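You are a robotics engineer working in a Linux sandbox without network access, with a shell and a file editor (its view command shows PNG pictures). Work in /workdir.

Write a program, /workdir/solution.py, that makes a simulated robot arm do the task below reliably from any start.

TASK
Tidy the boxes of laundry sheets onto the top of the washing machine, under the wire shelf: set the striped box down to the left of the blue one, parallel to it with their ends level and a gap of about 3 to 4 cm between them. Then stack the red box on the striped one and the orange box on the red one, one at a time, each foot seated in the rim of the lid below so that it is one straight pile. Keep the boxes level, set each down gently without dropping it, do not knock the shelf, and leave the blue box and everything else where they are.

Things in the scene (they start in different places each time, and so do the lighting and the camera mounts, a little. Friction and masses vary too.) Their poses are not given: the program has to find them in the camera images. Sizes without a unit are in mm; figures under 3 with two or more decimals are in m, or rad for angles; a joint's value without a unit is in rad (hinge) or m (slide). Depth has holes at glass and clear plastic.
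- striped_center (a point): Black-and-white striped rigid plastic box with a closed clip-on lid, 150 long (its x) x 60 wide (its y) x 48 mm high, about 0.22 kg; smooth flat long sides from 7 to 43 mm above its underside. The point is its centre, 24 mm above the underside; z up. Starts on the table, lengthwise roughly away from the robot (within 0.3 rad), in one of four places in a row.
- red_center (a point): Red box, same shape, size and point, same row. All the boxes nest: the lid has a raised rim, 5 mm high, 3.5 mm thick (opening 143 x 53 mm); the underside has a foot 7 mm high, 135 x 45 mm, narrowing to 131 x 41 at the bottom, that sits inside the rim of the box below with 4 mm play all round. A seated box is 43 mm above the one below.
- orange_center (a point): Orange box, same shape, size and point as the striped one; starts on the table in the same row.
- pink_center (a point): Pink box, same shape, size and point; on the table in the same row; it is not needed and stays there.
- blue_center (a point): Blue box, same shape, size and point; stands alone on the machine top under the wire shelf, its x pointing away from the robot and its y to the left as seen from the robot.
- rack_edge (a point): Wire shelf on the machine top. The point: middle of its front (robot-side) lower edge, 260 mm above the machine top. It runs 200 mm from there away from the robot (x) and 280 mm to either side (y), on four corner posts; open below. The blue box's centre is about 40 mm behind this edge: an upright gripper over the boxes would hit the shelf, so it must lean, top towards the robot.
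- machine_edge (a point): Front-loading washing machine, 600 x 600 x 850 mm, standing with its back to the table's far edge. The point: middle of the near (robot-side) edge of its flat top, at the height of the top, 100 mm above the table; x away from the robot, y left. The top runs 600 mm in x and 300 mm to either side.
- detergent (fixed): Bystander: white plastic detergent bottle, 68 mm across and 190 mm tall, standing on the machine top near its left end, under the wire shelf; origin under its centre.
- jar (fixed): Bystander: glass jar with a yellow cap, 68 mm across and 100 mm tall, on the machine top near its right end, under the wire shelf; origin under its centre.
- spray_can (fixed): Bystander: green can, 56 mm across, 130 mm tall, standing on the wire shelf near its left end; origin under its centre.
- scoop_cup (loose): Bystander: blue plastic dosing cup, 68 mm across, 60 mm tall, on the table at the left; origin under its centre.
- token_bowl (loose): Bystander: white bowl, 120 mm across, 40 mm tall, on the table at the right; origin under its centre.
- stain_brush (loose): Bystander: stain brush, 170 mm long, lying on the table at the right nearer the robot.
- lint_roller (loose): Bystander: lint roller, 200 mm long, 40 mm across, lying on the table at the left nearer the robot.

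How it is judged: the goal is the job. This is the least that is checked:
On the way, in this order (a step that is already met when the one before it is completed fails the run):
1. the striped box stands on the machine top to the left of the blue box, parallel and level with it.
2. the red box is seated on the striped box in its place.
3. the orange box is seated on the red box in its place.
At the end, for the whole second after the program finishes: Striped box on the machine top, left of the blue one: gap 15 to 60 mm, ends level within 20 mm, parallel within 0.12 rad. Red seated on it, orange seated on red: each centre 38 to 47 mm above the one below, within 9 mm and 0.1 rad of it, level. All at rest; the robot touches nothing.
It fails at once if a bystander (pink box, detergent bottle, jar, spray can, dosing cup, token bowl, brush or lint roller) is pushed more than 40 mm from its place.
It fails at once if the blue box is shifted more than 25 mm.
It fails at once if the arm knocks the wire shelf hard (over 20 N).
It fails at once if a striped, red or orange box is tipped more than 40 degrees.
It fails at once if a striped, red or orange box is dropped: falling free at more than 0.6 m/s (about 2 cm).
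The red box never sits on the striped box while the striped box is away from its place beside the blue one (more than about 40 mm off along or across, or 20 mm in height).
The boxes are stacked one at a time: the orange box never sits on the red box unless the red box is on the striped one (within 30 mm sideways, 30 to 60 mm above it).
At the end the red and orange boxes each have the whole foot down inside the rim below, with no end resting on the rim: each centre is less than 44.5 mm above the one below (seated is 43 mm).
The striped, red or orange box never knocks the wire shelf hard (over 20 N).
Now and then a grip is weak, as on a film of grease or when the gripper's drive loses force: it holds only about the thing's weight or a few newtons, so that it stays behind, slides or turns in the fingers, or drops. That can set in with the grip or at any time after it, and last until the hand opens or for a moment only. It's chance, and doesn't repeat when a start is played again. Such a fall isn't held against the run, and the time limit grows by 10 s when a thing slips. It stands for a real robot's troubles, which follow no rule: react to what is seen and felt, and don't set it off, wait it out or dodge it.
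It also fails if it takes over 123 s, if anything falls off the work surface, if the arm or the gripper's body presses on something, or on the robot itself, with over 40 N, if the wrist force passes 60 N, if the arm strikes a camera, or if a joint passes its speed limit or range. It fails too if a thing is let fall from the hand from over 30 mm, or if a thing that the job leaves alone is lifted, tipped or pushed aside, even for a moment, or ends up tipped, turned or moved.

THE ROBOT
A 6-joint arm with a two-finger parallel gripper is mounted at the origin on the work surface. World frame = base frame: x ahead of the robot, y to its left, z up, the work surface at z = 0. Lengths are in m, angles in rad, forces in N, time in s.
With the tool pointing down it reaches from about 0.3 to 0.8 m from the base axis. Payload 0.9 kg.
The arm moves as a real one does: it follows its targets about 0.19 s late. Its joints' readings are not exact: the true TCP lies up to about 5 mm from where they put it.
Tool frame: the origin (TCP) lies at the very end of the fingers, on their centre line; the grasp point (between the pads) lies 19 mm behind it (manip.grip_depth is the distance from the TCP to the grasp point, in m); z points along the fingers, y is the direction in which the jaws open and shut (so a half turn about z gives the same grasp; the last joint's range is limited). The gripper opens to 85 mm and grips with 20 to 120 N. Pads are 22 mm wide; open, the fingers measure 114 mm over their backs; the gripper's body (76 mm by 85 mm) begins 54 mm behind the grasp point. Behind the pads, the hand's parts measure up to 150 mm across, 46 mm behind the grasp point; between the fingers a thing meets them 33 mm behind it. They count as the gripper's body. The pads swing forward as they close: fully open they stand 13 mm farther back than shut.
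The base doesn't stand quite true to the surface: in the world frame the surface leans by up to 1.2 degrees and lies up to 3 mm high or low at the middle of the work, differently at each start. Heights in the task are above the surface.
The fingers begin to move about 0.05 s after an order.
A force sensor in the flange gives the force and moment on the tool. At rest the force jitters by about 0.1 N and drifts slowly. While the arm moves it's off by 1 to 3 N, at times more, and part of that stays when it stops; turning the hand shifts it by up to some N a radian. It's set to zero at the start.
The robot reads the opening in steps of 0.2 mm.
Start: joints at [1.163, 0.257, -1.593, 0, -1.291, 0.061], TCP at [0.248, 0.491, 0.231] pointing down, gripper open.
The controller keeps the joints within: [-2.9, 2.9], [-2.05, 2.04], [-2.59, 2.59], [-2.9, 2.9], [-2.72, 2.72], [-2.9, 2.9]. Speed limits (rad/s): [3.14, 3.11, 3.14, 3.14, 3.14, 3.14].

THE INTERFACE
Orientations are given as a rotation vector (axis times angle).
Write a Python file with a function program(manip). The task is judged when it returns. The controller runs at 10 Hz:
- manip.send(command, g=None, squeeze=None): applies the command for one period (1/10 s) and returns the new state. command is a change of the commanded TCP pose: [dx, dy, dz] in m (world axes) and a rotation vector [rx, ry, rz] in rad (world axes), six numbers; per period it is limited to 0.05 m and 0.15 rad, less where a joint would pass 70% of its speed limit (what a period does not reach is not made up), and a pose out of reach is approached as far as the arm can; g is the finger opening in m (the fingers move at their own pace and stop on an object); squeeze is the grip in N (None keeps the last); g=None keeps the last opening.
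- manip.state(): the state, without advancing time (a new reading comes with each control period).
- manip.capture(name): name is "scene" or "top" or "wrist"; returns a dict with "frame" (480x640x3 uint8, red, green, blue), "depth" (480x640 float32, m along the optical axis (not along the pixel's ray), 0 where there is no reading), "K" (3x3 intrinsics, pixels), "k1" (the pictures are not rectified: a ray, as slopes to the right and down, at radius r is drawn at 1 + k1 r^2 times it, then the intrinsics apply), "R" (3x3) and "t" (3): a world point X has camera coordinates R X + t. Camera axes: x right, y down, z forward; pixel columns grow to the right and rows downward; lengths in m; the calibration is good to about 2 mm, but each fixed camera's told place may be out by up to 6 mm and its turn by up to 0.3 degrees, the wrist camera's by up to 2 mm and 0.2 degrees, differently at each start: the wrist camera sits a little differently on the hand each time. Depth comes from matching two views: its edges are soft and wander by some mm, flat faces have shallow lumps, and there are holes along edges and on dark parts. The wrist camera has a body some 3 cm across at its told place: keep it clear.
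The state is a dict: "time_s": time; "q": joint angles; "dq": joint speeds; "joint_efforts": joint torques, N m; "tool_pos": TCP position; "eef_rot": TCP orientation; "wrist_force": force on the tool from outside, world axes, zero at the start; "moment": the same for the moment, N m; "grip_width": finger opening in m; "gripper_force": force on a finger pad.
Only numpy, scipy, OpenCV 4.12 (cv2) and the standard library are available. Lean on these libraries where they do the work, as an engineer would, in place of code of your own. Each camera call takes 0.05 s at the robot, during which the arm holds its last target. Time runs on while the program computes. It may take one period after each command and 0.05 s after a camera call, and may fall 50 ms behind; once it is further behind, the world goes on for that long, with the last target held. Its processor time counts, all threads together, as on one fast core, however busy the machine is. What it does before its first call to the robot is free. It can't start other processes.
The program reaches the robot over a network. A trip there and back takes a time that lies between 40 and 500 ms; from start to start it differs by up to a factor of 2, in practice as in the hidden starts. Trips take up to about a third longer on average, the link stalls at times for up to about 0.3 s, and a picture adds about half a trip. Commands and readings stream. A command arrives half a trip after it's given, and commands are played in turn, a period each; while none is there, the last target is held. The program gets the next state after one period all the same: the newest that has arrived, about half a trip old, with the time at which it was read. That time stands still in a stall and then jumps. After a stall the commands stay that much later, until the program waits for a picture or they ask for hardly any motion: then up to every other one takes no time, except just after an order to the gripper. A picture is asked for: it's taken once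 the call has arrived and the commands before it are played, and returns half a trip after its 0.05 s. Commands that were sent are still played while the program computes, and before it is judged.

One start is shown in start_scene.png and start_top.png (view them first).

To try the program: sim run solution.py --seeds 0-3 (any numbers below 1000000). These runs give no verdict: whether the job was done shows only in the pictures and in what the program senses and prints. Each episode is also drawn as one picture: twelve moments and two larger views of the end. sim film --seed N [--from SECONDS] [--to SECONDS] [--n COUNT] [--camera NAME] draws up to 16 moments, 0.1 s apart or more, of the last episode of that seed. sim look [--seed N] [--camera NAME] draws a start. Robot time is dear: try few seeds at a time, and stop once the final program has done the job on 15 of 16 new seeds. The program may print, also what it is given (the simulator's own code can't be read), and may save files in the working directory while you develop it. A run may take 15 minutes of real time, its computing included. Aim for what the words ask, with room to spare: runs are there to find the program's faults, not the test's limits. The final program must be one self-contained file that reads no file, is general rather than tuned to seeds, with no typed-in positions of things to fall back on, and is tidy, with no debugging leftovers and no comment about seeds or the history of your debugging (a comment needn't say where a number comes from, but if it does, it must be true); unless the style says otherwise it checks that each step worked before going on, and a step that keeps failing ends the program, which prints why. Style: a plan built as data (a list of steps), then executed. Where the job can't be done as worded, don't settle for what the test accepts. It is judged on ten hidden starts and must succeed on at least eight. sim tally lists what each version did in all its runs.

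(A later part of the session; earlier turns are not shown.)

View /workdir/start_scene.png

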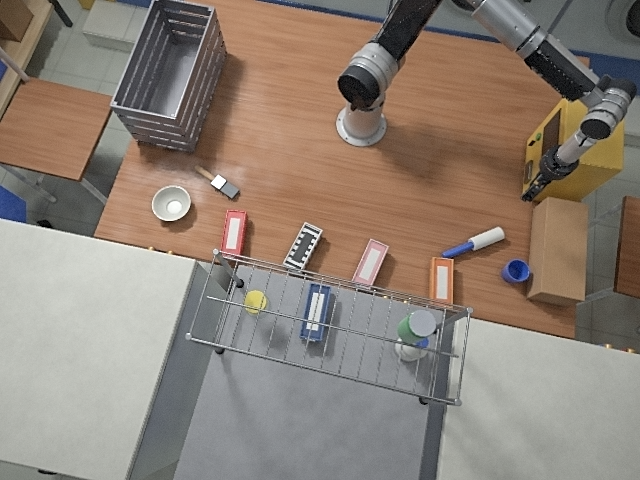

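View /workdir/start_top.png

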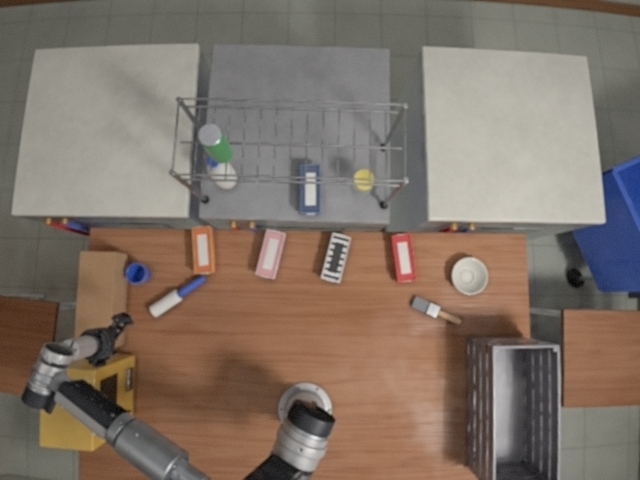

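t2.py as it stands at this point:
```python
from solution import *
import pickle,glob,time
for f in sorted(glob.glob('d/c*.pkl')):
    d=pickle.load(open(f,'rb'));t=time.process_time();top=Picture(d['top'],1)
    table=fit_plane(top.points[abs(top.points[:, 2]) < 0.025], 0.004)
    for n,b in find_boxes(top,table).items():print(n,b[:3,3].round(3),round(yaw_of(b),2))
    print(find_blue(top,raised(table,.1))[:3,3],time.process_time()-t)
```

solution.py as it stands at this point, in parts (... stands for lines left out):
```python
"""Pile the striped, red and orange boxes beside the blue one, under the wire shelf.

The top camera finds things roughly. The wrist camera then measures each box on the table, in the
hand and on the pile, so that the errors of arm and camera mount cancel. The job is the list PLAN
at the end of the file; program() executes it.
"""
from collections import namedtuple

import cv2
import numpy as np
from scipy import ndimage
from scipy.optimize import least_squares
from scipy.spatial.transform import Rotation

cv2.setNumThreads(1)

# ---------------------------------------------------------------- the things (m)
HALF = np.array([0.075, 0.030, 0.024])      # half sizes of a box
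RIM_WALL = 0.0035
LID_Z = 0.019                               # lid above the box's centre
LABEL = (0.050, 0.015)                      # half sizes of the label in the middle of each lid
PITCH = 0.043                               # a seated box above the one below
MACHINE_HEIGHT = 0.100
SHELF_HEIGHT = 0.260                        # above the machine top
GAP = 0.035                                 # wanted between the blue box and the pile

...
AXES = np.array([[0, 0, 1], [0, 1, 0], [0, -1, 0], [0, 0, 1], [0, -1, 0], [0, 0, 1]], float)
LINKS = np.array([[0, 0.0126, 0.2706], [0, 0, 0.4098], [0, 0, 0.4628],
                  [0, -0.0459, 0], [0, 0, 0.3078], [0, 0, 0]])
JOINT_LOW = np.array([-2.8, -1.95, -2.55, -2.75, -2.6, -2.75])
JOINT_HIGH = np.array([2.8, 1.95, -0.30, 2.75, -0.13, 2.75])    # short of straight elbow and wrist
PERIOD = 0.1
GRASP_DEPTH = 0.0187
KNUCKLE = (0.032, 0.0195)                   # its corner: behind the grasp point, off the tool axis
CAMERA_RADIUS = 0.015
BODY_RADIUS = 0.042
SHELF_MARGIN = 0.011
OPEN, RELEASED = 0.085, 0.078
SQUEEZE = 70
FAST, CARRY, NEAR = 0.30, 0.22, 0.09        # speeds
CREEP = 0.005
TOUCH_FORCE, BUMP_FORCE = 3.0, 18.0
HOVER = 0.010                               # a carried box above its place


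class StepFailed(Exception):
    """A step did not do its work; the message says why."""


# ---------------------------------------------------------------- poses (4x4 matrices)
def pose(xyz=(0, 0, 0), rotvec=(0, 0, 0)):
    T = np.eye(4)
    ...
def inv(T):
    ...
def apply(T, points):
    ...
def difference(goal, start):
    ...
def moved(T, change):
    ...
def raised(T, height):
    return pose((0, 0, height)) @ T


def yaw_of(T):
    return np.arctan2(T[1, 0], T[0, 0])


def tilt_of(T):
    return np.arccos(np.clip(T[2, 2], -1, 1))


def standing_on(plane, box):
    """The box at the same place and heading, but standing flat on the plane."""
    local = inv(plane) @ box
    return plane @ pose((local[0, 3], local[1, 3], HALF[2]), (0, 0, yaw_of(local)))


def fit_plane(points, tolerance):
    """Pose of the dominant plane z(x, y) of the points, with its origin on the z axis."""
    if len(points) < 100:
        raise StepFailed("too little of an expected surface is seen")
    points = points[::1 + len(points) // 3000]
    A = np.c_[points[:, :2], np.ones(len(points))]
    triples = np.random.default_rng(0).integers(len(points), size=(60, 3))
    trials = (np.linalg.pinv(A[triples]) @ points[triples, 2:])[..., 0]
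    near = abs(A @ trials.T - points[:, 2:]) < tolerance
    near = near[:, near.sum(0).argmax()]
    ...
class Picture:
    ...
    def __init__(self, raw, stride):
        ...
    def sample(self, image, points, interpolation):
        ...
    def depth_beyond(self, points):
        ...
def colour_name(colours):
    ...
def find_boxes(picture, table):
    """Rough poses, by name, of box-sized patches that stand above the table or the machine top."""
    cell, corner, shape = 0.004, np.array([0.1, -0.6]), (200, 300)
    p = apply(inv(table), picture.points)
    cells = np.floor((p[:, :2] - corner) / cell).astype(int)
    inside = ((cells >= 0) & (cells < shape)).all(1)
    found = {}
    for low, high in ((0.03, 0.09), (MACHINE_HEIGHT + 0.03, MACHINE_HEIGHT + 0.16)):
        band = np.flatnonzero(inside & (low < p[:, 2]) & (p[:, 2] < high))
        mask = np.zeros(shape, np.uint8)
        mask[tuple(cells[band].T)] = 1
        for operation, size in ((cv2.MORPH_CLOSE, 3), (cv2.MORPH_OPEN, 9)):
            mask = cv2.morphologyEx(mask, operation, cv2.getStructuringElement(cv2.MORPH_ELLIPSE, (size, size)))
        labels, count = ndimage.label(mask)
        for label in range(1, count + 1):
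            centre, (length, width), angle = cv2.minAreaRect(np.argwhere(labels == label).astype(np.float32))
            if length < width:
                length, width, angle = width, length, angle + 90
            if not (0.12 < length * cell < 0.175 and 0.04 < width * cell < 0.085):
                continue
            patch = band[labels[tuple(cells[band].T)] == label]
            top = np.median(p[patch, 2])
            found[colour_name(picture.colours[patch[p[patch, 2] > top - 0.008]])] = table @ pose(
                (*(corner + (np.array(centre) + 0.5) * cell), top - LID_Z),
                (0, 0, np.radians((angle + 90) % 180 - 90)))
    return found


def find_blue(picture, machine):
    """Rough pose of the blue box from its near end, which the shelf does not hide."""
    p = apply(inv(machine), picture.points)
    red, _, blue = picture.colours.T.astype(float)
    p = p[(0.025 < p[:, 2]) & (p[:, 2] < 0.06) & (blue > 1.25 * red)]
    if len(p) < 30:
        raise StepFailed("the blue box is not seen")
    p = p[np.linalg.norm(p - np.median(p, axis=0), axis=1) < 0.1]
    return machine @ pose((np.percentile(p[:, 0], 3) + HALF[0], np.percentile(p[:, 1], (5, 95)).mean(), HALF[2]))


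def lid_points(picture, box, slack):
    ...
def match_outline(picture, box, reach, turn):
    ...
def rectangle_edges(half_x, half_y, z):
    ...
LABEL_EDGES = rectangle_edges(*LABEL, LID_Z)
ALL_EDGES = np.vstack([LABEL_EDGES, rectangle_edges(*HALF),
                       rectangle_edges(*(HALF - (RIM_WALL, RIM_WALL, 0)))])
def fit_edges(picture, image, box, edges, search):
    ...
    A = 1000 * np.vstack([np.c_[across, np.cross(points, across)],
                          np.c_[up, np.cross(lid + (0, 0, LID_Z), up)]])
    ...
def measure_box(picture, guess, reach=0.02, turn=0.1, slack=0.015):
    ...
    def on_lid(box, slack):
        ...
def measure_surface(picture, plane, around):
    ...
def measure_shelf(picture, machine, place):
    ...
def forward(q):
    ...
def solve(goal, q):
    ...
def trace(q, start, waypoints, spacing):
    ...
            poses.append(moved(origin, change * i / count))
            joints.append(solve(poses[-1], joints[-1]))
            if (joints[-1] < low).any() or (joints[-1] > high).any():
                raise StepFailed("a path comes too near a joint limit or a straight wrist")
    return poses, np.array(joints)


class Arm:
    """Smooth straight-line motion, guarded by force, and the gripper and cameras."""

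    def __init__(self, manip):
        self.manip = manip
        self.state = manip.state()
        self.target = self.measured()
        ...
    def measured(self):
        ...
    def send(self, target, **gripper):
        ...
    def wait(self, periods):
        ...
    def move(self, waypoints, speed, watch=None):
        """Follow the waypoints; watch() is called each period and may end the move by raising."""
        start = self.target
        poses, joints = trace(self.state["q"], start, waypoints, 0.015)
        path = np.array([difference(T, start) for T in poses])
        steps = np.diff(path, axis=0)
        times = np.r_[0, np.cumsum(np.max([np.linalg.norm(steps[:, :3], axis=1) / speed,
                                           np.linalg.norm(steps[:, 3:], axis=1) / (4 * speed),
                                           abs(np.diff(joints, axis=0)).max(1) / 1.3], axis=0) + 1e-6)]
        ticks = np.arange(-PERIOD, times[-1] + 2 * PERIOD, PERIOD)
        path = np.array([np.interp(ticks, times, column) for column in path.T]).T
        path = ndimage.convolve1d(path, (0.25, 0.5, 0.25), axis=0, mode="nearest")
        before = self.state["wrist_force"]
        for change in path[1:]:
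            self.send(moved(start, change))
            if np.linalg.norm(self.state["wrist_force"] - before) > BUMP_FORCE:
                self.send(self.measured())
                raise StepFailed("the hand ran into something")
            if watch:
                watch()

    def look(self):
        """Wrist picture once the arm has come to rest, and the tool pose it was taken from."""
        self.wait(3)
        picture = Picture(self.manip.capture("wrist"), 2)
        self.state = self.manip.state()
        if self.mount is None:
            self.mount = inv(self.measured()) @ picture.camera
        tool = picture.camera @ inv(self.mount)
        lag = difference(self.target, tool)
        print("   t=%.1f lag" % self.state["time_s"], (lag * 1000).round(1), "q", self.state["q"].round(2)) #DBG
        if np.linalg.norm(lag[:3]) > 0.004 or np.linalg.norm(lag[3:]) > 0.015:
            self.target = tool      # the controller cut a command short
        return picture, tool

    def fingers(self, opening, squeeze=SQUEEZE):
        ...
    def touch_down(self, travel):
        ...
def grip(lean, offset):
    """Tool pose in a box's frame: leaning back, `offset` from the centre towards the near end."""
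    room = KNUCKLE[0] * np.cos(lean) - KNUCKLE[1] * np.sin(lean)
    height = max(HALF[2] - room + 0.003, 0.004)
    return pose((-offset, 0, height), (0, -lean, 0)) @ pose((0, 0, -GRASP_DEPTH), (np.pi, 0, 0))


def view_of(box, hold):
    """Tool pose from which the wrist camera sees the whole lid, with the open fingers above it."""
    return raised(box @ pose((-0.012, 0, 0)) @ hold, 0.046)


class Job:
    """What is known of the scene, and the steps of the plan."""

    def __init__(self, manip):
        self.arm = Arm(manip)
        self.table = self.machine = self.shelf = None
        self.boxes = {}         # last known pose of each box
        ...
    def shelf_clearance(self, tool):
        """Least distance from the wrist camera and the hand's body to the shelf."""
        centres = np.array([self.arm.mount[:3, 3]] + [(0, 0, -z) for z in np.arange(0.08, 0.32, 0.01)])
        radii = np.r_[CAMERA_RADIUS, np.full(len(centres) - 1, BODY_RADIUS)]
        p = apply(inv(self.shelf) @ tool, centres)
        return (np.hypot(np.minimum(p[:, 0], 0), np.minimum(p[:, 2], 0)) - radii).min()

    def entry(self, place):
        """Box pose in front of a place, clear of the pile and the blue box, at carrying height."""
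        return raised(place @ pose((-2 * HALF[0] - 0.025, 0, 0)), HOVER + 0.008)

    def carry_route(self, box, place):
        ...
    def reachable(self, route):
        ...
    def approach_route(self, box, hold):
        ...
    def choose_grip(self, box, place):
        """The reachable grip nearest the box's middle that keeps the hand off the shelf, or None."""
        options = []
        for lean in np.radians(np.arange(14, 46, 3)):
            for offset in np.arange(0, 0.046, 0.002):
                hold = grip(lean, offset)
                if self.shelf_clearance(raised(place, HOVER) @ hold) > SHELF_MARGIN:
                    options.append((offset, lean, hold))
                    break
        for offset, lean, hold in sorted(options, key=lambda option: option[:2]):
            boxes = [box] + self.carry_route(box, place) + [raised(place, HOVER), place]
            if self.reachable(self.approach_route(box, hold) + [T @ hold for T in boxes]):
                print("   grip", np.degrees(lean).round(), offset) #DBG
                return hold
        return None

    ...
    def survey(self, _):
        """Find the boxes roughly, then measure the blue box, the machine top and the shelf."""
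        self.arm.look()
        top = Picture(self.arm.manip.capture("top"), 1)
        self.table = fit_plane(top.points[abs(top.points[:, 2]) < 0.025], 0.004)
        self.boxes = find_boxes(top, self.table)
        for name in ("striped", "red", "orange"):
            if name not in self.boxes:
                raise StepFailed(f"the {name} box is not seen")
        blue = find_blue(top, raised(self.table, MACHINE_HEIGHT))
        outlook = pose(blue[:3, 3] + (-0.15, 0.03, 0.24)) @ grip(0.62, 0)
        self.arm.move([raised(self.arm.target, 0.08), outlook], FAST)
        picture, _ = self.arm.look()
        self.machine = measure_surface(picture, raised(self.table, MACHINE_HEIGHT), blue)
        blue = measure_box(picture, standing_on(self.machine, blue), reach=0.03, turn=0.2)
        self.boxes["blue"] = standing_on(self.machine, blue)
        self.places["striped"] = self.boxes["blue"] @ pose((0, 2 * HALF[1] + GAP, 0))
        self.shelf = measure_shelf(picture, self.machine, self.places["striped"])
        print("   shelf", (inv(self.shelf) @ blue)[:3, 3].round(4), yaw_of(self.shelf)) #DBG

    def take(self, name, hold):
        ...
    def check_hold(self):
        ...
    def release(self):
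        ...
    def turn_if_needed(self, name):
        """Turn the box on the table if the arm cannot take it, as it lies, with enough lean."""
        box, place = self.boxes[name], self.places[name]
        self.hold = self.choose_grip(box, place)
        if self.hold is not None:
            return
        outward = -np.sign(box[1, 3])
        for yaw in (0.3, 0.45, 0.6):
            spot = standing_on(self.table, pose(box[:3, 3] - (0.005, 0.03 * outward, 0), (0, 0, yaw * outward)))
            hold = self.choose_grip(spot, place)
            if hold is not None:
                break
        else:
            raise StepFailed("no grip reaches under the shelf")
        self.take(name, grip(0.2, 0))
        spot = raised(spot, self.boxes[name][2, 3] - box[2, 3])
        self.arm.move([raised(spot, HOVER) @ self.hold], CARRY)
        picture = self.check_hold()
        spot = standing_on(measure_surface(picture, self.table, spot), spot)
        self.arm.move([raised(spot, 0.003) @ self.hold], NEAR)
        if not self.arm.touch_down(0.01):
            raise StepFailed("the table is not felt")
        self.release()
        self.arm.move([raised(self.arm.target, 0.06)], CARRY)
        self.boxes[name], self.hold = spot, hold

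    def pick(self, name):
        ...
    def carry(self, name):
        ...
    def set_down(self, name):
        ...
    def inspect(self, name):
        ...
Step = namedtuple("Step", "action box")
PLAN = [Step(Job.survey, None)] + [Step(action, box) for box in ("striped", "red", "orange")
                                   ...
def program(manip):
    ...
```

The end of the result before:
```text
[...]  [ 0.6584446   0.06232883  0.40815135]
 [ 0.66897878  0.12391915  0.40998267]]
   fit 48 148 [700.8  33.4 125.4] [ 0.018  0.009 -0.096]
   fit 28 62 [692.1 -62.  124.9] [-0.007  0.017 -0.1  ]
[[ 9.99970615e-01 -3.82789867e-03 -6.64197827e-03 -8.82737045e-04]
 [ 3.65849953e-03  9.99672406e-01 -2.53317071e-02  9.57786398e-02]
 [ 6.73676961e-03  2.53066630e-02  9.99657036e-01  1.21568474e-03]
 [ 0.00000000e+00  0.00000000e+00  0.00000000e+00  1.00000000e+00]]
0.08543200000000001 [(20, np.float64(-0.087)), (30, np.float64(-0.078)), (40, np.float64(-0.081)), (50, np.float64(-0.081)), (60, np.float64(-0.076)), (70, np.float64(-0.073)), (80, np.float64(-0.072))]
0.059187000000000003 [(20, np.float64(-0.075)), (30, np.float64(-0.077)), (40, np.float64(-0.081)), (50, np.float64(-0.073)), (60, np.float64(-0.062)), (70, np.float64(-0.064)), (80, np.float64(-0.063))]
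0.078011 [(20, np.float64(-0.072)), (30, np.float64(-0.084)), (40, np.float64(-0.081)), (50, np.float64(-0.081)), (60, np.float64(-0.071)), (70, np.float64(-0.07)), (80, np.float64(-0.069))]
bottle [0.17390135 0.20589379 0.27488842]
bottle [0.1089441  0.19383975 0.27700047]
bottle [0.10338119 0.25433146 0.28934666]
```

```bash
cd /workdir; cat > ed.py <<'E'
s=open('solution.py').read()
s=s.replace('''SHELF_MARGIN = 0.011
OPEN, RELEASED = 0.085, 0.078
SQUEEZE = 70
FAST, CARRY, NEAR = 0.30, 0.22, 0.09        # speeds
CREEP = 0.005
TOUCH_FORCE, BUMP_FORCE = 3.0, 18.0
HOVER = 0.010                               # a carried box above its place
''','''
# ---------------------------------------------------------------- the way of working
SHELF_MARGIN, LEAST_SHELF_MARGIN = 0.011, 0.006     # for choosing a grip; for any path
OPEN, NARROW = 0.085, 0.076                 # finger opening over the table; beside the blue box
FIRM, LIGHT = 70, 20                        # squeeze for carrying; for letting a box pivot
FAST, CARRY, SLOW, NEAR, CREEP = 0.28, 0.22, 0.15, 0.07, 0.004      # speeds
TOUCH_FORCE, BUMP_FORCE = 2.0, 16.0
HOVER = 0.012                               # a carried box above its place
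TRAVEL_HEIGHT = 0.19                        # of the empty fingers over the table
STAND_OFF = 0.13                            # of the empty fingers in front of the shelf's edge
MAX_FAILURES = 4                            # for each box
PILE = ("striped", "red", "orange")
''')
s=s.replace('''def standing_on(plane, box):
    """The box at the same place and heading, but standing flat on the plane."""
    local = inv(plane) @ box
    return plane @ pose((local[0, 3], local[1, 3], HALF[2]), (0, 0, yaw_of(local)))
''','''def standing_on(plane, box):
    """The box at the same place and heading, but standing flat on the plane."""
    local = inv(plane) @ box
    return plane @ pose((local[0, 3], local[1, 3], HALF[2]), (0, 0, yaw_of(local)))


def foot_heights(box, flat):
    """Height of each corner of a box's foot above where it would be in the pose `flat`."""
    corners = np.array([(x, y, -HALF[2]) for x in (-FOOT[0], FOOT[0]) for y in (-FOOT[1], FOOT[1])])
    return apply(inv(flat) @ box, corners)[:, 2] + HALF[2]
''')
s=s.replace('''RIM_WALL = 0.0035
''','''FOOT = (0.0655, 0.0205)                     # half sizes of its underside
RIM_WALL = 0.0035
''')
s=s.replace('''def tilt_of(T):
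    return np.arccos(np.clip(T[2, 2], -1, 1))
''','''def pitch_of(T):
    """Positive when the x axis points downward."""
    return -np.arcsin(np.clip(T[2, 0], -1, 1))
''')
s=s[:s.index('class Arm:')]+'''class Arm:
    """Smooth straight-line motion, guarded by force, and the gripper and wrist camera."""

    def __init__(self, manip):
        self.manip = manip
        self.state = manip.state()
        self.target = self.measured()
        self.mount = None       # the wrist camera in the tool frame
        self.shelf = None       # pose on the shelf's front lower edge, once it is known

    def measured(self):
        return pose(self.state["tool_pos"], self.state["eef_rot"])

    def send(self, target, **gripper):
        self.state = self.manip.send(difference(target, self.target), **gripper)
        self.target = target

    def wait(self, periods):
        for _ in range(periods):
            self.send(self.target)

    def settle(self):
        """Wait until the arm has caught up with its commands and stands still."""
        self.wait(4)
        for _ in range(12):
            if abs(self.state["dq"]).max() < 0.03:
                break
            self.wait(1)

    def shelf_clearance(self, tool):
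        """Least distance from the wrist camera and the hand's body to the shelf."""
        behind = np.arange(0.08, 0.32, 0.01)
        centres = np.vstack([self.mount[:3, 3], np.outer(behind, (0, 0, -1))])
        radii = np.r_[CAMERA_RADIUS, np.full(len(behind), BODY_RADIUS)]
        p = apply(inv(self.shelf) @ tool, centres)
        return (np.hypot(np.minimum(p[:, 0], 0), np.minimum(p[:, 2], 0)) - radii).min()

    def checked_path(self, waypoints, spacing):
        poses, joints = trace(self.state["q"], self.target, waypoints, spacing)
        if self.shelf is not None:
            clearances = [self.shelf_clearance(T) for T in poses]
            if min(clearances) < min(LEAST_SHELF_MARGIN, clearances[0] - 0.001):
                raise StepFailed("a path comes too near the shelf")
        return poses, joints

    def can_follow(self, waypoints):
        try:
            self.checked_path(waypoints, 0.035)
        except StepFailed:
            return False
        return True

    def move(self, waypoints, speed, loaded=False):
        """Follow the waypoints; stops on a bump, or if the fingers of a loaded hand fall shut."""
        start = self.target
        poses, joints = self.checked_path(waypoints, 0.015)
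        path = np.array([difference(T, start) for T in poses])
        steps = np.diff(path, axis=0)
        times = np.r_[0, np.cumsum(np.max([np.linalg.norm(steps[:, :3], axis=1) / speed,
                                           np.linalg.norm(steps[:, 3:], axis=1) / (4 * speed),
                                           abs(np.diff(joints, axis=0)).max(1) / 1.3], axis=0) + 1e-6)]
        ticks = np.arange(-PERIOD, times[-1] + 2 * PERIOD, PERIOD)
        path = np.array([np.interp(ticks, times, column) for column in path.T]).T
        path = ndimage.convolve1d(path, (0.25, 0.5, 0.25), axis=0, mode="nearest")
        limit = np.linalg.norm(self.state["wrist_force"]) + BUMP_FORCE
        for i in range(1, len(path)):
            self.send(moved(start, path[i]))
            if np.linalg.norm(self.state["wrist_force"]) > limit:
                for change in path[max(i - 8, 0):i][::-1]:
                    self.send(moved(start, change))
                raise StepFailed("the hand ran into something")
            if loaded and not self.spans_box():
                raise StepFailed("the box fell out of the fingers")

    def look(self):
        """Wrist picture once the arm has come to rest, and the tool pose it was taken from."""
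        self.wait(4)
        picture = Picture(self.manip.capture("wrist"), 2)
        self.state = self.manip.state()
        if self.mount is None:
            self.mount = inv(self.measured()) @ picture.camera
        tool = picture.camera @ inv(self.mount)
        lag = difference(self.target, tool)
        print("   t=%.1f lag" % self.state["time_s"], (lag * 1000).round(1), "q", self.state["q"].round(2), abs(self.state["dq"]).max().round(3)) #DBG
        astray = np.linalg.norm(lag[:3]) > 0.005 or np.linalg.norm(lag[3:]) > 0.02
        if astray and abs(self.state["dq"]).max() < 0.02:
            print("   RESYNC") #DBG
            self.target = tool      # the controller cut a command short
        return picture, tool

    def fingers(self, opening):
        """Order an opening and wait until the fingers have got there or have stopped on something."""
        self.send(self.target, g=opening, squeeze=FIRM)
        first = self.state
        for _ in range(20):
            last = self.state
            self.wait(1)
            width = self.state["grip_width"]
            stopped = (width < first["grip_width"] - 0.003 and self.state["time_s"] > last["time_s"]
                       and abs(width - last["grip_width"]) < 0.0005)
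            if stopped or abs(width - opening) < 0.002:
                break

    def spans_box(self):
        return abs(self.state["grip_width"] - 2 * HALF[1]) < 0.005

    def touch_down(self, travel, force, speed=CREEP):
        """Creep down until the load rests on something, by `travel` at most."""
        self.settle()
        start, readings = self.target, [self.state["wrist_force"][2]]
        for depth in np.arange(0, travel, speed * PERIOD):
            self.send(raised(start, -depth))
            reading = self.state["wrist_force"][2]
            if reading - np.median(readings[:8]) > force and len(readings) > 3:
                print("   touch at %.1f of %.1f" % ((start[2, 3] - self.state["tool_pos"][2]) * 1000, travel * 1000), np.round(readings[-6:], 1), reading.round(1)) #DBG
                self.send(raised(start, min(self.state["tool_pos"][2] - start[2, 3] + 0.0005, 0)))
                return
            readings.append(reading)
        print("   NO TOUCH", np.round(readings, 1)) #DBG


# ---------------------------------------------------------------- grips
def grip(lean, offset):
    """Tool pose in a box's frame: leaning back, `offset` from the centre towards the near end."""
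    room = KNUCKLE[0] * np.cos(lean) - KNUCKLE[1] * np.sin(lean)
    height = max(HALF[2] - room + 0.003, 0.004)
    return pose((-offset, 0, height), (0, -lean, 0)) @ pose((0, 0, -GRASP_DEPTH), (np.pi, 0, 0))


def view_of(box, hold):
    """Tool pose from which the wrist camera sees the lid, with the open fingers above it."""
    return raised(box @ pose((-0.012, 0, 0)) @ hold, 0.048)


def room_for_fingers(picture, tool, opening):
    """Whether the space that the open fingers take up at a tool pose is seen to be empty."""
    p = apply(inv(tool), picture.points) + (0, 0, 0.025)
    p[:, 1] = abs(p[:, 1]) - opening / 2 - 0.009
    return np.count_nonzero((abs(p) < (0.011, 0.005, 0.018)).all(1) & (p[:, 2] > -0.01)) < 40


class Job:
    """What is known of the scene, and the steps of the plan."""

    def __init__(self, manip):
        self.arm = Arm(manip)
        self.table = self.machine = None    # poses of the two surfaces
        self.boxes = {}         # last known pose of each box
        self.homes = {}         # where each box stood at the start
        self.places = {}        # where each box is to go
        self.grip = None        # tool pose in the frame of the box being handled: as planned,
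        self.hold = None        # and as last measured (None while the hand is empty)

    # ---------------------------------------------------------------- routes
    def on_machine(self, T):
        """Whether a box or the fingers at this pose reach over the machine top."""
        return (inv(self.arm.shelf) @ T)[0, 3] > -STAND_OFF + 0.02 and T[2, 3] > MACHINE_HEIGHT

    def gate(self, tool):
        """The pose through which the empty hand comes to a tool pose or leaves it."""
        if self.on_machine(tool):
            tool = pose((-STAND_OFF - (inv(self.arm.shelf) @ tool)[0, 3], 0, 0)) @ tool
        return raised(tool, max(TRAVEL_HEIGHT - tool[2, 3], 0))

    def travel_route(self, tool):
        here = self.arm.target
        if np.linalg.norm(tool[:3, 3] - here[:3, 3]) < 0.06 and not self.on_machine(tool):
            return [tool]
        return [self.gate(here), self.gate(tool), tool]

    def view(self, box, hold):
        """Where to look at a box from; on the machine top, the nearest view clear of the shelf."""
        if not self.on_machine(box):
            return view_of(box, hold)
        views = [view_of(box, grip(0.52, 0.012))]
        views += [view_of(box, grip(0.72, offset)) for offset in np.arange(0.03, 0.12, 0.01)]
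        return next((T for T in views if self.arm.shelf_clearance(T) > SHELF_MARGIN), views[-1])

    def way_in(self, box, hold):
        """From the view to the grip: from above on the table, along the box under the shelf."""
        before = pose((-0.06, 0, 0.004)) if self.on_machine(box) else pose((0, 0, 0.03))
        return [box @ before @ hold, box @ hold]

    def way_out(self, box, goal):
        """Box poses from a box to the same height as a goal, clear of everything around it."""
        if self.on_machine(box):
            lifted = raised(box, HOVER)
            return [lifted, pose((min(goal[0, 3] - box[0, 3], -0.1), 0, 0)) @ lifted]
        return [raised(box, max(goal[2, 3] - box[2, 3], HOVER))]

    @staticmethod
    def entry(place):
        """Box pose in front of a place, clear of the pile and the blue box, at carrying height."""
        return raised(place @ pose((-2 * HALF[0] - 0.022, 0, 0)), HOVER + 0.006)

    def choose_grip(self, box, place):
        """The reachable grip nearest the box's middle that keeps the hand off the shelf, or None."""
        options = []
        for lean in np.radians(np.arange(14, 46, 3)):
            for offset in np.arange(0, 0.046, 0.002):
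                hold = grip(lean, offset)
                if all(self.arm.shelf_clearance(raised(T, HOVER) @ hold) > SHELF_MARGIN for T in (box, place)):
                    options.append((offset, lean, hold))
                    break
        entry = self.entry(place)
        carried = self.way_out(box, entry) + [entry, raised(place, HOVER), place]
        for offset, lean, hold in sorted(options, key=lambda option: option[:2]):
            if self.arm.can_follow(self.travel_route(self.view(box, hold)) + self.way_in(box, hold)
                                   + [T @ hold for T in carried]):
                print("   grip", np.degrees(lean).round(), offset) #DBG
                return hold
        return None

    # ---------------------------------------------------------------- handling
    def observe(self, name, route, speed=FAST, **search):
        self.arm.move(route, speed)
        self.arm.settle()
        picture, _ = self.arm.look()
        self.boxes[name] = measure_box(picture, self.boxes[name], **search)
        return picture

    def take(self, name):
        """Look at the box from close by, grip it, and check the grip just above the ground."""
        opening = NARROW if self.on_machine(self.boxes[name]) else OPEN
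        self.arm.send(self.arm.target, g=opening)
        picture = self.observe(name, self.travel_route(self.view(self.boxes[name], self.grip)))
        box = self.boxes[name]
        if not room_for_fingers(picture, box @ self.grip, opening):
            raise StepFailed("there is no room for the fingers beside the box")
        self.arm.move(self.way_in(box, self.grip), NEAR)
        self.arm.settle()
        self.arm.fingers(0.0)
        self.hold = self.grip
        print("   width", self.arm.state["grip_width"], self.arm.state["gripper_force"], self.arm.state["wrist_force"].round(1)) #DBG
        if not self.arm.spans_box():
            raise StepFailed(f"the fingers closed to {1000 * self.arm.state['grip_width']:.0f} mm")
        self.arm.move([raised(box @ self.grip, HOVER)], NEAR, loaded=True)
        self.check_hold(name)
        slip = difference(self.hold, self.grip)
        if np.linalg.norm(slip[:3]) > 0.006 or np.linalg.norm(slip[3:]) > 0.03:
            raise StepFailed("the box slipped as it was lifted")
        if self.arm.state["gripper_force"] < FIRM / 2:
            raise StepFailed("the grip is weak")

    def check_hold(self, name):
        """Measure how the box lies in the hand, however it may have turned; returns the picture."""
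        picture, tool = self.arm.look()
        if not self.arm.spans_box():
            raise StepFailed("the box fell out of the fingers")
        pads = tool @ pose((0, 0, -GRASP_DEPTH))
        for turn in (0, 0.2, -0.2, 0.45, -0.45):
            guess = pads @ pose(rotvec=(0, -turn, 0)) @ inv(pads) @ tool @ inv(self.hold)
            try:
                self.boxes[name] = measure_box(picture, guess, reach=0.025, turn=0.025, slack=0.025)
            except StepFailed:
                continue
            self.hold = inv(self.boxes[name]) @ tool
            print("   slip", (difference(self.hold, self.grip) * 1000).round(1), self.arm.state["grip_width"], round(self.arm.state["gripper_force"]), self.arm.state["wrist_force"].round(1), "clear %.1f" % (1000 * self.arm.shelf_clearance(tool))) #DBG
            return picture
        raise StepFailed("the lid of the box in the hand is not seen")

    def bring(self, goals, speed):
        """Move the held box through poses. If it has turned in the fingers, level it as far as the
        arm can; returns the tilt that is left."""
        turned = pitch_of(self.grip @ inv(self.hold))
        for tilt in turned * np.array([0, 0.35, 0.7, 1]):
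            tilted = pose((0, 0, FOOT[0] * abs(np.sin(tilt))), (0, tilt, 0))
            route = [T @ tilted @ self.hold for T in goals]
            if abs(tilt) == abs(turned) or self.arm.can_follow(route):
                self.arm.move(route, speed, loaded=True)
                return abs(tilt)

    def lower(self, goal, height):
        """Let the held box down by feel from a little above the goal."""
        tilt = self.bring([raised(goal, height)], NEAR)
        if tilt < 0.02:
            self.arm.touch_down(height + 0.006, TOUCH_FORCE)
        else:
            self.arm.send(self.arm.target, squeeze=LIGHT)
            self.arm.touch_down(height + 0.006 + 2 * FOOT[0] * tilt, 3 * TOUCH_FORCE, 2 * CREEP)

    def release(self):
        self.arm.fingers(NARROW)
        self.hold = None

    def put_on_table(self, name, spot):
        """Take the held box to a free spot on the table and let go of it there."""
        box = self.boxes[name]
        if np.linalg.norm((spot - box)[:2, 3]) > 0.06:
            above = raised(spot, max(box[2, 3] - spot[2, 3], 0.07))
            self.bring(self.way_out(box, above) + [above], CARRY)
        self.bring([raised(spot, HOVER)], SLOW)
        spot = standing_on(measure_surface(self.check_hold(name), self.table, spot), spot)
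        self.lower(spot, 0.003)
        self.release()
        self.boxes[name] = spot

    def in_place(self, name):
        """Whether the box was last seen standing in its place with its whole foot down."""
        error = inv(self.places[name]) @ self.boxes[name]
        heights = foot_heights(self.boxes[name], self.places[name])
        print("   error", (error[:3, 3] * 1000).round(1), round(yaw_of(error), 3), (heights * 1000).round(1)) #DBG
        return abs(error[:2, 3]).max() < 0.0048 and abs(yaw_of(error)) < 0.05 and abs(heights).max() < 0.003

    def outlook(self, box):
        """Tool pose for a wide view of a box's surroundings, from in front of the shelf."""
        x, y, z = box[:3, 3]
        if z > MACHINE_HEIGHT:
            return pose((x - 0.15, y, MACHINE_HEIGHT + SHELF_HEIGHT)) @ grip(0.62, 0)
        return pose((min(x, 0.5) - 0.05, y, 0.27)) @ grip(0.3, 0)

    # ---------------------------------------------------------------- steps
    def survey(self, _):
        """Find the boxes roughly, then measure the blue box, the machine top and the shelf."""
        self.arm.look()
        top = Picture(self.arm.manip.capture("top"), 1)
        self.table = fit_plane(top.points[abs(top.points[:, 2]) < 0.025], 0.004)
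        self.machine = raised(self.table, MACHINE_HEIGHT)
        self.homes.update(find_boxes(top, self.table))
        for name in PILE:
            if name not in self.homes:
                raise StepFailed(f"the {name} box is not seen")
        self.boxes = dict(self.homes, blue=self.boxes.get("blue", None))
        if self.boxes["blue"] is None:
            self.boxes["blue"] = find_blue(top, self.machine)
        outlook = self.outlook(self.boxes["blue"] @ pose((0, 0.03, 0)))
        picture = self.observe("blue", [raised(self.arm.target, 0.08), outlook], reach=0.03, turn=0.25)
        self.machine = measure_surface(picture, self.machine, self.boxes["blue"])
        place = standing_on(self.machine, self.boxes["blue"]) @ pose((0, 2 * HALF[1] + GAP, 0))
        self.arm.shelf = measure_shelf(picture, self.machine, place)
        self.places[PILE[0]] = place
        print("   shelf", (inv(self.arm.shelf) @ self.boxes["blue"])[:3, 3].round(4), yaw_of(self.arm.shelf)) #DBG

    def prepare(self, name):
        """Choose the grip. If none is within reach, first stand the box on the table so that one is."""
        place, home = self.places[name], self.homes[name]
        self.grip = self.choose_grip(self.boxes[name], place)
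        if self.grip is not None:
            return
        side = np.sign(home[1, 3])
        for yaw in (0.3, 0.45, 0.6):
            spot = standing_on(self.table, pose(home[:3, 3] + (-0.005, 0.03 * side, 0), (0, 0, -yaw * side)))
            hold = self.choose_grip(spot, place)
            if hold is not None:
                break
        else:
            raise StepFailed("no grip reaches under the shelf")
        self.grip = grip(0.7, 0.045) if self.on_machine(self.boxes[name]) else grip(0.2, 0)
        self.take(name)
        self.put_on_table(name, spot)
        self.arm.move([raised(self.arm.target, 0.055)], SLOW)
        self.grip = hold

    def carry(self, name):
        """Bring the box in front of its place and check that it is still held well."""
        entry = self.entry(self.places[name])
        self.bring(self.way_out(self.boxes[name], entry) + [entry], CARRY)
        self.check_hold(name)

    def set_down(self, name):
        """Bring the box over its place, lower it by feel, and let go once it is seen to be down."""
        for _ in range(2):
            self.bring([raised(self.places[name], HOVER)], SLOW)
            picture = self.check_hold(name)
            if name == PILE[0]:
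                self.refine_machine(picture)
            if not self.in_place(name):
                self.lower(self.places[name], 0.003 if name == PILE[0] else 0.007)
                self.check_hold(name)
            if self.in_place(name):
                return self.release()
        raise StepFailed("the box does not go down into its place")

    def refine_machine(self, picture):
        """Correct the machine top, and what was measured from it, by a close view."""
        place = self.places[PILE[0]]
        self.machine = measure_surface(picture, self.machine, place)
        self.places[PILE[0]] = standing_on(self.machine, place)
        self.arm.shelf = raised(self.arm.shelf, (self.places[PILE[0]] - place)[2, 3])

    def inspect(self, name):
        """Check from clear of the box that it stands in its place; its lid is the next one's place."""
        box, here = self.boxes[name], self.arm.target
        view = self.view(box, None)
        if self.on_machine(here):
            route = [box @ pose((-0.06, 0, 0.004)) @ inv(box) @ here, view]
        else:
            route = self.travel_route(view)
        self.observe(name, route, SLOW)
        if not self.in_place(name):
            raise StepFailed("the box does not stand in its place")
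        if name != PILE[-1]:
            box = self.boxes[name]
            flat = standing_on(self.machine, box)
            self.places[PILE[PILE.index(name) + 1]] = raised(flat, (box - flat)[2, 3] + PITCH)

    # ---------------------------------------------------------------- recovery
    def recover(self, name):
        """Get the box safely out of the hand and find it; returns the step at which to go on."""
        if self.hold is not None and self.arm.spans_box():
            self.unload(name)
        self.release()
        self.search(name)
        if self.on_machine(self.boxes[name]):
            self.observe(name, self.travel_route(self.view(self.boxes[name], None)))
            if self.in_place(name):
                return Step(Job.inspect, name)
        elif name != PILE[0] and self.near_pile:
            return Step(Job.inspect, PILE[PILE.index(name) - 1])
        return Step(Job.prepare, name)
E
echo
```

```bash
cd /workdir; python3 ed.py 2>&1; cat >> ed.py <<'E'
def rep(a,b):
    global s
    assert s.count(a)==1,(a,s.count(a)); s=s.replace(a,b)
def between(a,b,new):
    global s
    i=s.index(a);j=s.index(b,i) if b else len(s); s=s[:i]+new+s[j:]
between('    def survey(','    def prepare(','''    def find_things(self, _):
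        """Find the table and, roughly, the boxes in the top camera's picture."""
        self.arm.look()
        top = Picture(self.arm.manip.capture("top"), 1)
        self.table = fit_plane(top.points[abs(top.points[:, 2]) < 0.025], 0.004)
        self.machine = raised(self.table, MACHINE_HEIGHT)
        self.homes.update(find_boxes(top, self.table))
        for name in PILE:
            if name not in self.homes:
                raise StepFailed(f"the {name} box is not seen")
        self.boxes = dict(self.homes, blue=find_blue(top, self.machine))
        self.origins = dict(self.homes)
        self.arm.move([raised(self.arm.target, 0.08)], FAST)

    def measure_site(self, _):
        """Measure the blue box, the machine top and the shelf; they give the first box's place."""
        outlook = self.machine_outlook(self.boxes["blue"] @ pose((0, 0.03, 0)))
        picture = self.observe("blue", [outlook], reach=0.03, turn=0.25)
        self.machine = measure_surface(picture, self.machine, self.boxes["blue"])
        place = standing_on(self.machine, self.boxes["blue"]) @ pose((0, 2 * HALF[1] + GAP, 0))
        self.arm.shelf = measure_shelf(picture, self.machine, place)
        self.places[PILE[0]] = place
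        print("   shelf", (inv(self.arm.shelf) @ self.boxes["blue"])[:3, 3].round(4), yaw_of(self.arm.shelf)) #DBG

''')
between('    def outlook(','    # ---------------------------------------------------------------- steps','')
rep('''    def way_in(self''','''    @staticmethod
    def machine_outlook(box):
        """Tool pose in front of the shelf for a wide view of a box on the machine top."""
        return pose((box[0, 3] - 0.15, box[1, 3], MACHINE_HEIGHT + SHELF_HEIGHT)) @ grip(0.62, 0)

    def table_outlook(self, box):
        """Tool pose for a wide view of the table around a box."""
        x = min(box[0, 3] - 0.05, self.arm.shelf[0, 3] - 0.2)
        return pose((x, box[1, 3], 0.28)) @ grip(0.25, 0)

    def way_in(self''')
rep('''            tool = pose((-STAND_OFF - (inv(self.arm.shelf) @ tool)[0, 3], 0, 0)) @ tool
''','''            back = STAND_OFF + (inv(self.arm.shelf) @ tool)[0, 3]
            tool = pose((-back, -back * np.tan(yaw_of(tool)), 0)) @ tool
''')
rep('''        self.places = {}  ''','''        self.origins = {}       # where each box was last taken from the table
        self.places = {}  ''')
rep('''        self.arm.move(self.way_in(box, self.grip), NEAR)
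''','''        if not self.on_machine(box):
            self.origins[name] = standing_on(self.table, box)
        self.arm.move(self.way_in(box, self.grip), NEAR)
''')
rep('''        slip = difference(self.hold, self.grip)
        if np.linalg.norm(slip[:3]) > 0.006 or np.linalg.norm(slip[3:]) > 0.03:
''','''        if self.has_slipped():
''')
rep('''    def check_hold(self''','''    def has_slipped(self):
        slip = difference(self.hold, self.grip)
        return np.linalg.norm(slip[:3]) > 0.006 or np.linalg.norm(slip[3:]) > 0.035

    def check_hold(self''')
rep('''        return abs(error[:2, 3]).max() < 0.0048 and abs(yaw_of(error)) < 0.05 and abs(heights).max() < 0.003
''','''        # Higher up, a foot at the right height can only be inside the rim below.
        play, turn = (0.0048, 0.03) if name == PILE[0] else (0.012, 0.1)
        return abs(error[:2, 3]).max() < play and abs(yaw_of(error)) < turn and abs(heights).max() < 0.003
''')
rep('''        self.release()
        self.boxes[name] = spot
''','''        self.release()
        self.boxes[name] = spot
        self.arm.move([raised(self.arm.target, 0.055)], SLOW)
''')
rep('''        self.put_on_table(name, spot)
        self.arm.move([raised(self.arm.target, 0.055)], SLOW)
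''','''        self.put_on_table(name, spot)
''')
between('''        box, here = self.boxes[name], self.arm.target''','''        if not self.in_place(name):
            raise StepFailed("the box does not stand''','''        self.observe(name, self.travel_route(self.view(self.boxes[name], None)), SLOW)
''')
rep('''        if np.linalg.norm(tool[:3, 3] - here[:3, 3]) < 0.06 and not self.on_machine(tool):
''','''        if np.linalg.norm(tool[:3, 3] - here[:3, 3]) < (0.015 if self.on_machine(tool) else 0.06):
''')
between('    def recover(',None,'''    def recover(self, failed):
        """Get the box safely out of the hand and find it; returns the step at which to go on."""
        name = failed.box
        if name is None:
            return failed
        if not (self.hold is not None and self.unload(name)):
            self.search(name)
        if self.on_machine(self.boxes[name]):
            self.observe(name, self.travel_route(self.view(self.boxes[name], None)), SLOW, reach=0.03, turn=0.2)
            if self.in_place(name):
                return Step(Job.inspect, name)
        elif name != PILE[0] and failed.action in (Job.set_down, Job.inspect, Job.prepare):
            return Step(Job.inspect, PILE[PILE.index(name) - 1])     # the pile may have been touched
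        return Step(Job.prepare, name)

    def unload(self, name):
        """Let go of the box where it rests, or else on the table; returns whether its pose is known."""
        origin = self.origins[name]
        self.boxes[name] = self.arm.measured() @ inv(self.hold)
        try:
            self.check_hold(name)
        except StepFailed:
            if self.arm.spans_box():        # it hangs askew: feel for the table from well above
                above = raised(origin, 0.1)
                self.bring(self.way_out(self.boxes[name], above) + [above], SLOW)
                self.arm.send(self.arm.target, squeeze=LIGHT)
                self.arm.touch_down(0.1, 3 * TOUCH_FORCE, 4 * CREEP)
                self.boxes[name] = origin
            self.release()
            return False
        box = self.boxes[name]
        if self.on_machine(box):
            resting = self.has_slipped() and foot_heights(box, self.places[name]).max() < 0.007
        else:
            resting = foot_heights(box, standing_on(self.table, box)).max() < 0.005
        if resting:
            self.release()
        else:
            self.put_on_table(name, origin)
        return True

    def search(self, name):
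        """Look for a lost box, first where it was last known to be."""
        last = self.boxes[name]
        outlooks = [self.table_outlook(last), self.machine_outlook(self.places[name]),
                    self.table_outlook(self.origins[name])]
        if self.on_machine(last @ pose((-0.05, 0, 0))):
            outlooks.insert(0, outlooks.pop(1))
        for outlook in outlooks:
            self.arm.move([self.gate(self.arm.target)], SLOW)
            self.arm.move([self.gate(outlook), outlook], FAST)
            found = find_boxes(self.arm.look()[0], self.table)
            if name in found:
                self.boxes[name] = found[name]
                return
        raise StepFailed("the box is not found again")


Step = namedtuple("Step", "action box")

PLAN = [Step(Job.find_things, None), Step(Job.measure_site, None)] + [
    Step(action, box) for box in PILE
    for action in (Job.prepare, Job.take, Job.carry, Job.set_down, Job.inspect)]


def program(manip):
    job, failures = Job(manip), Counter()
    index, recovering = 0, False
    while index < len(PLAN):
        step = PLAN[index]
        print("recover" if recovering else step.action.__name__, step.box, round(job.arm.state["time_s"], 1)) #DBG
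        try:
            if recovering:
                index, recovering = PLAN.index(job.recover(step)), False
            else:
                step.action(job, step.box)
                index += 1
        except StepFailed as failure:
            stage = "recovery from " * recovering + step.action.__name__
            print(f"{stage} ({step.box or 'scene'}) failed: {failure}")
            failures[step.box] += 1
            if failures[step.box] > MAX_FAILURES:
                print("Stopped: this keeps failing.")
                return
            recovering = True
    print("Done: the three boxes are piled beside the blue one.")
''')
rep('import namedtuple','import Counter, namedtuple')
between('''    found = {}
    for low, high''','''def find_blue''','''    found, misfits = {}, {}
    for low in np.arange(0.03, 0.23, 0.021):
        band = np.flatnonzero(inside & (low < p[:, 2]) & (p[:, 2] < low + 0.05))
        mask = np.zeros(shape, np.uint8)
        mask[tuple(cells[band].T)] = 1
        for operation, size in ((cv2.MORPH_CLOSE, 3), (cv2.MORPH_OPEN, 9)):
            disc = cv2.getStructuringElement(cv2.MORPH_ELLIPSE, (size, size))
            mask = cv2.morphologyEx(mask, operation, disc)
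        labels, count = ndimage.label(mask)
        for label in range(1, count + 1):
            centre, (length, width), angle = cv2.minAreaRect(np.argwhere(labels == label).astype(np.float32))
            if length < width:
                length, width, angle = width, length, angle + 90
            misfit = np.linalg.norm((np.array([length, width]) * cell / 2 - HALF[:2]) / (0.018, 0.012))
            if misfit > 1:
                continue
            patch = band[labels[tuple(cells[band].T)] == label]
            top = np.median(p[patch, 2])
            name = colour_name(picture.colours[patch[p[patch, 2] > top - 0.008]])
            if misfit < misfits.get(name, np.inf):
                misfits[name] = misfit
                found[name] = table @ pose((*(corner + (np.array(centre) + 0.5) * cell), top - LID_Z),
                                           (0, 0, np.radians((angle + 90) % 180 - 90)))
    return found


''')
open('solution.py','w').write(s)
E
python3 ed.py; python3 t2.py
cat > t5.py <<'E'
import solution as S, time, builtins
from solution import *
class M:
    def state(s): return dict(tool_pos=np.zeros(3),eef_rot=np.zeros(3),q=np.array([0.1,.3,-1.8,0,-.6,.2]))
rng=np.random.default_rng(1);out=[]
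S.print=lambda *a:out.append(a[1:])
for it in range(40):
    j=Job(M());j.arm.mount=pose((.0739,-.0226,-.1428));j.table=np.eye(4)
    bx=rng.uniform(.68,.70);by=rng.uniform(-.12,0);yaw=rng.uniform(-.1,.1)
    j.arm.shelf=pose((bx-.04,by,.36),(0,0,rng.uniform(-.03,.03)))
    line=[]
    y=rng.choice([-.1,.12,.12,-.1,-.32,.34])+rng.uniform(-.02,.02);box=pose((rng.uniform(.48,.505),y,.024),(0,0,rng.uniform(-.3,.3)))
    for l in range(3):
        place=pose((bx,by,.124+.043*l),(0,0,yaw))@pose((0,.095,0))
        j.arm.target=j.view(raised(place,-.043),None) if l else j.machine_outlook(place)
        out.clear();t=time.process_time();g=j.choose_grip(box,place)
        if g is None:
            side=np.sign(y)
            for a in (.3,.45,.6):
                g=j.choose_grip(pose(box[:3,3]+(-.005,.03*side,0),(0,0,-a*side)),place)
                if g is not None:break
            line.append(('TURN',a,g is not None))
        line.append((*[round(float(v),3) for o in out for v in o],round(time.process_time()-t,2)))
    print(box[:2,3].round(3),round(yaw_of(box),2),round(by,2),round(yaw,2),*line)
E
python3 t5.py
```

```text
  File "/workdir/ed.py", line 47
    s=s[:s.index('class Arm:')]+'''class Arm:
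                                ^
SyntaxError: unterminated triple-quoted string literal (detected at line 456)
   colour 1 0.5
   colour 355 0.15
   colour 19 0.48
   colour 22 0.05
red [0.497 0.085 0.034] 0.14
pink [0.496 0.356 0.037] -0.0
orange [ 0.5   -0.325  0.026] -0.05
striped [ 0.504 -0.087  0.031] 0.12
[ 0.69683416 -0.08630684  0.13224864] 0.16728828200000012
   colour 21 0.46
   colour 22 0.03
   colour 2 0.47
   colour 356 0.17
orange [ 0.493 -0.304  0.025] -0.15
striped [ 0.495 -0.095  0.029] 0.29
red [0.502 0.324 0.031] 0.0
pink [0.505 0.118 0.03 ] -0.11
[ 0.70713986 -0.05668713  0.12792222] 0.20831016000000013
   colour 358 0.17
   colour 23 0.05
   colour 2 0.48
   colour 21 0.47
pink [0.484 0.147 0.019] -0.23
striped [ 0.483 -0.318  0.018] -0.18
red [ 0.493 -0.081  0.019] -0.24
orange [0.499 0.353 0.02 ] 0.06
[ 0.70261321 -0.09690188  0.11595636] 0.207185878
  File "/workdir/ed.py", line 463
    between('    def survey(','    def prepare(','''    def find_things(self, _):
                                                        ^^^
SyntaxError: invalid syntax
Traceback (most recent call last):
  File "/workdir/t5.py", line 15, in <module>
    j.arm.target=j.view(raised(place,-.043),None) if l else j.machine_outlook(place)
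                                                            ^^^^^^^^^^^^^^^^^
AttributeError: 'Job' object has no attribute 'machine_outlook'
```

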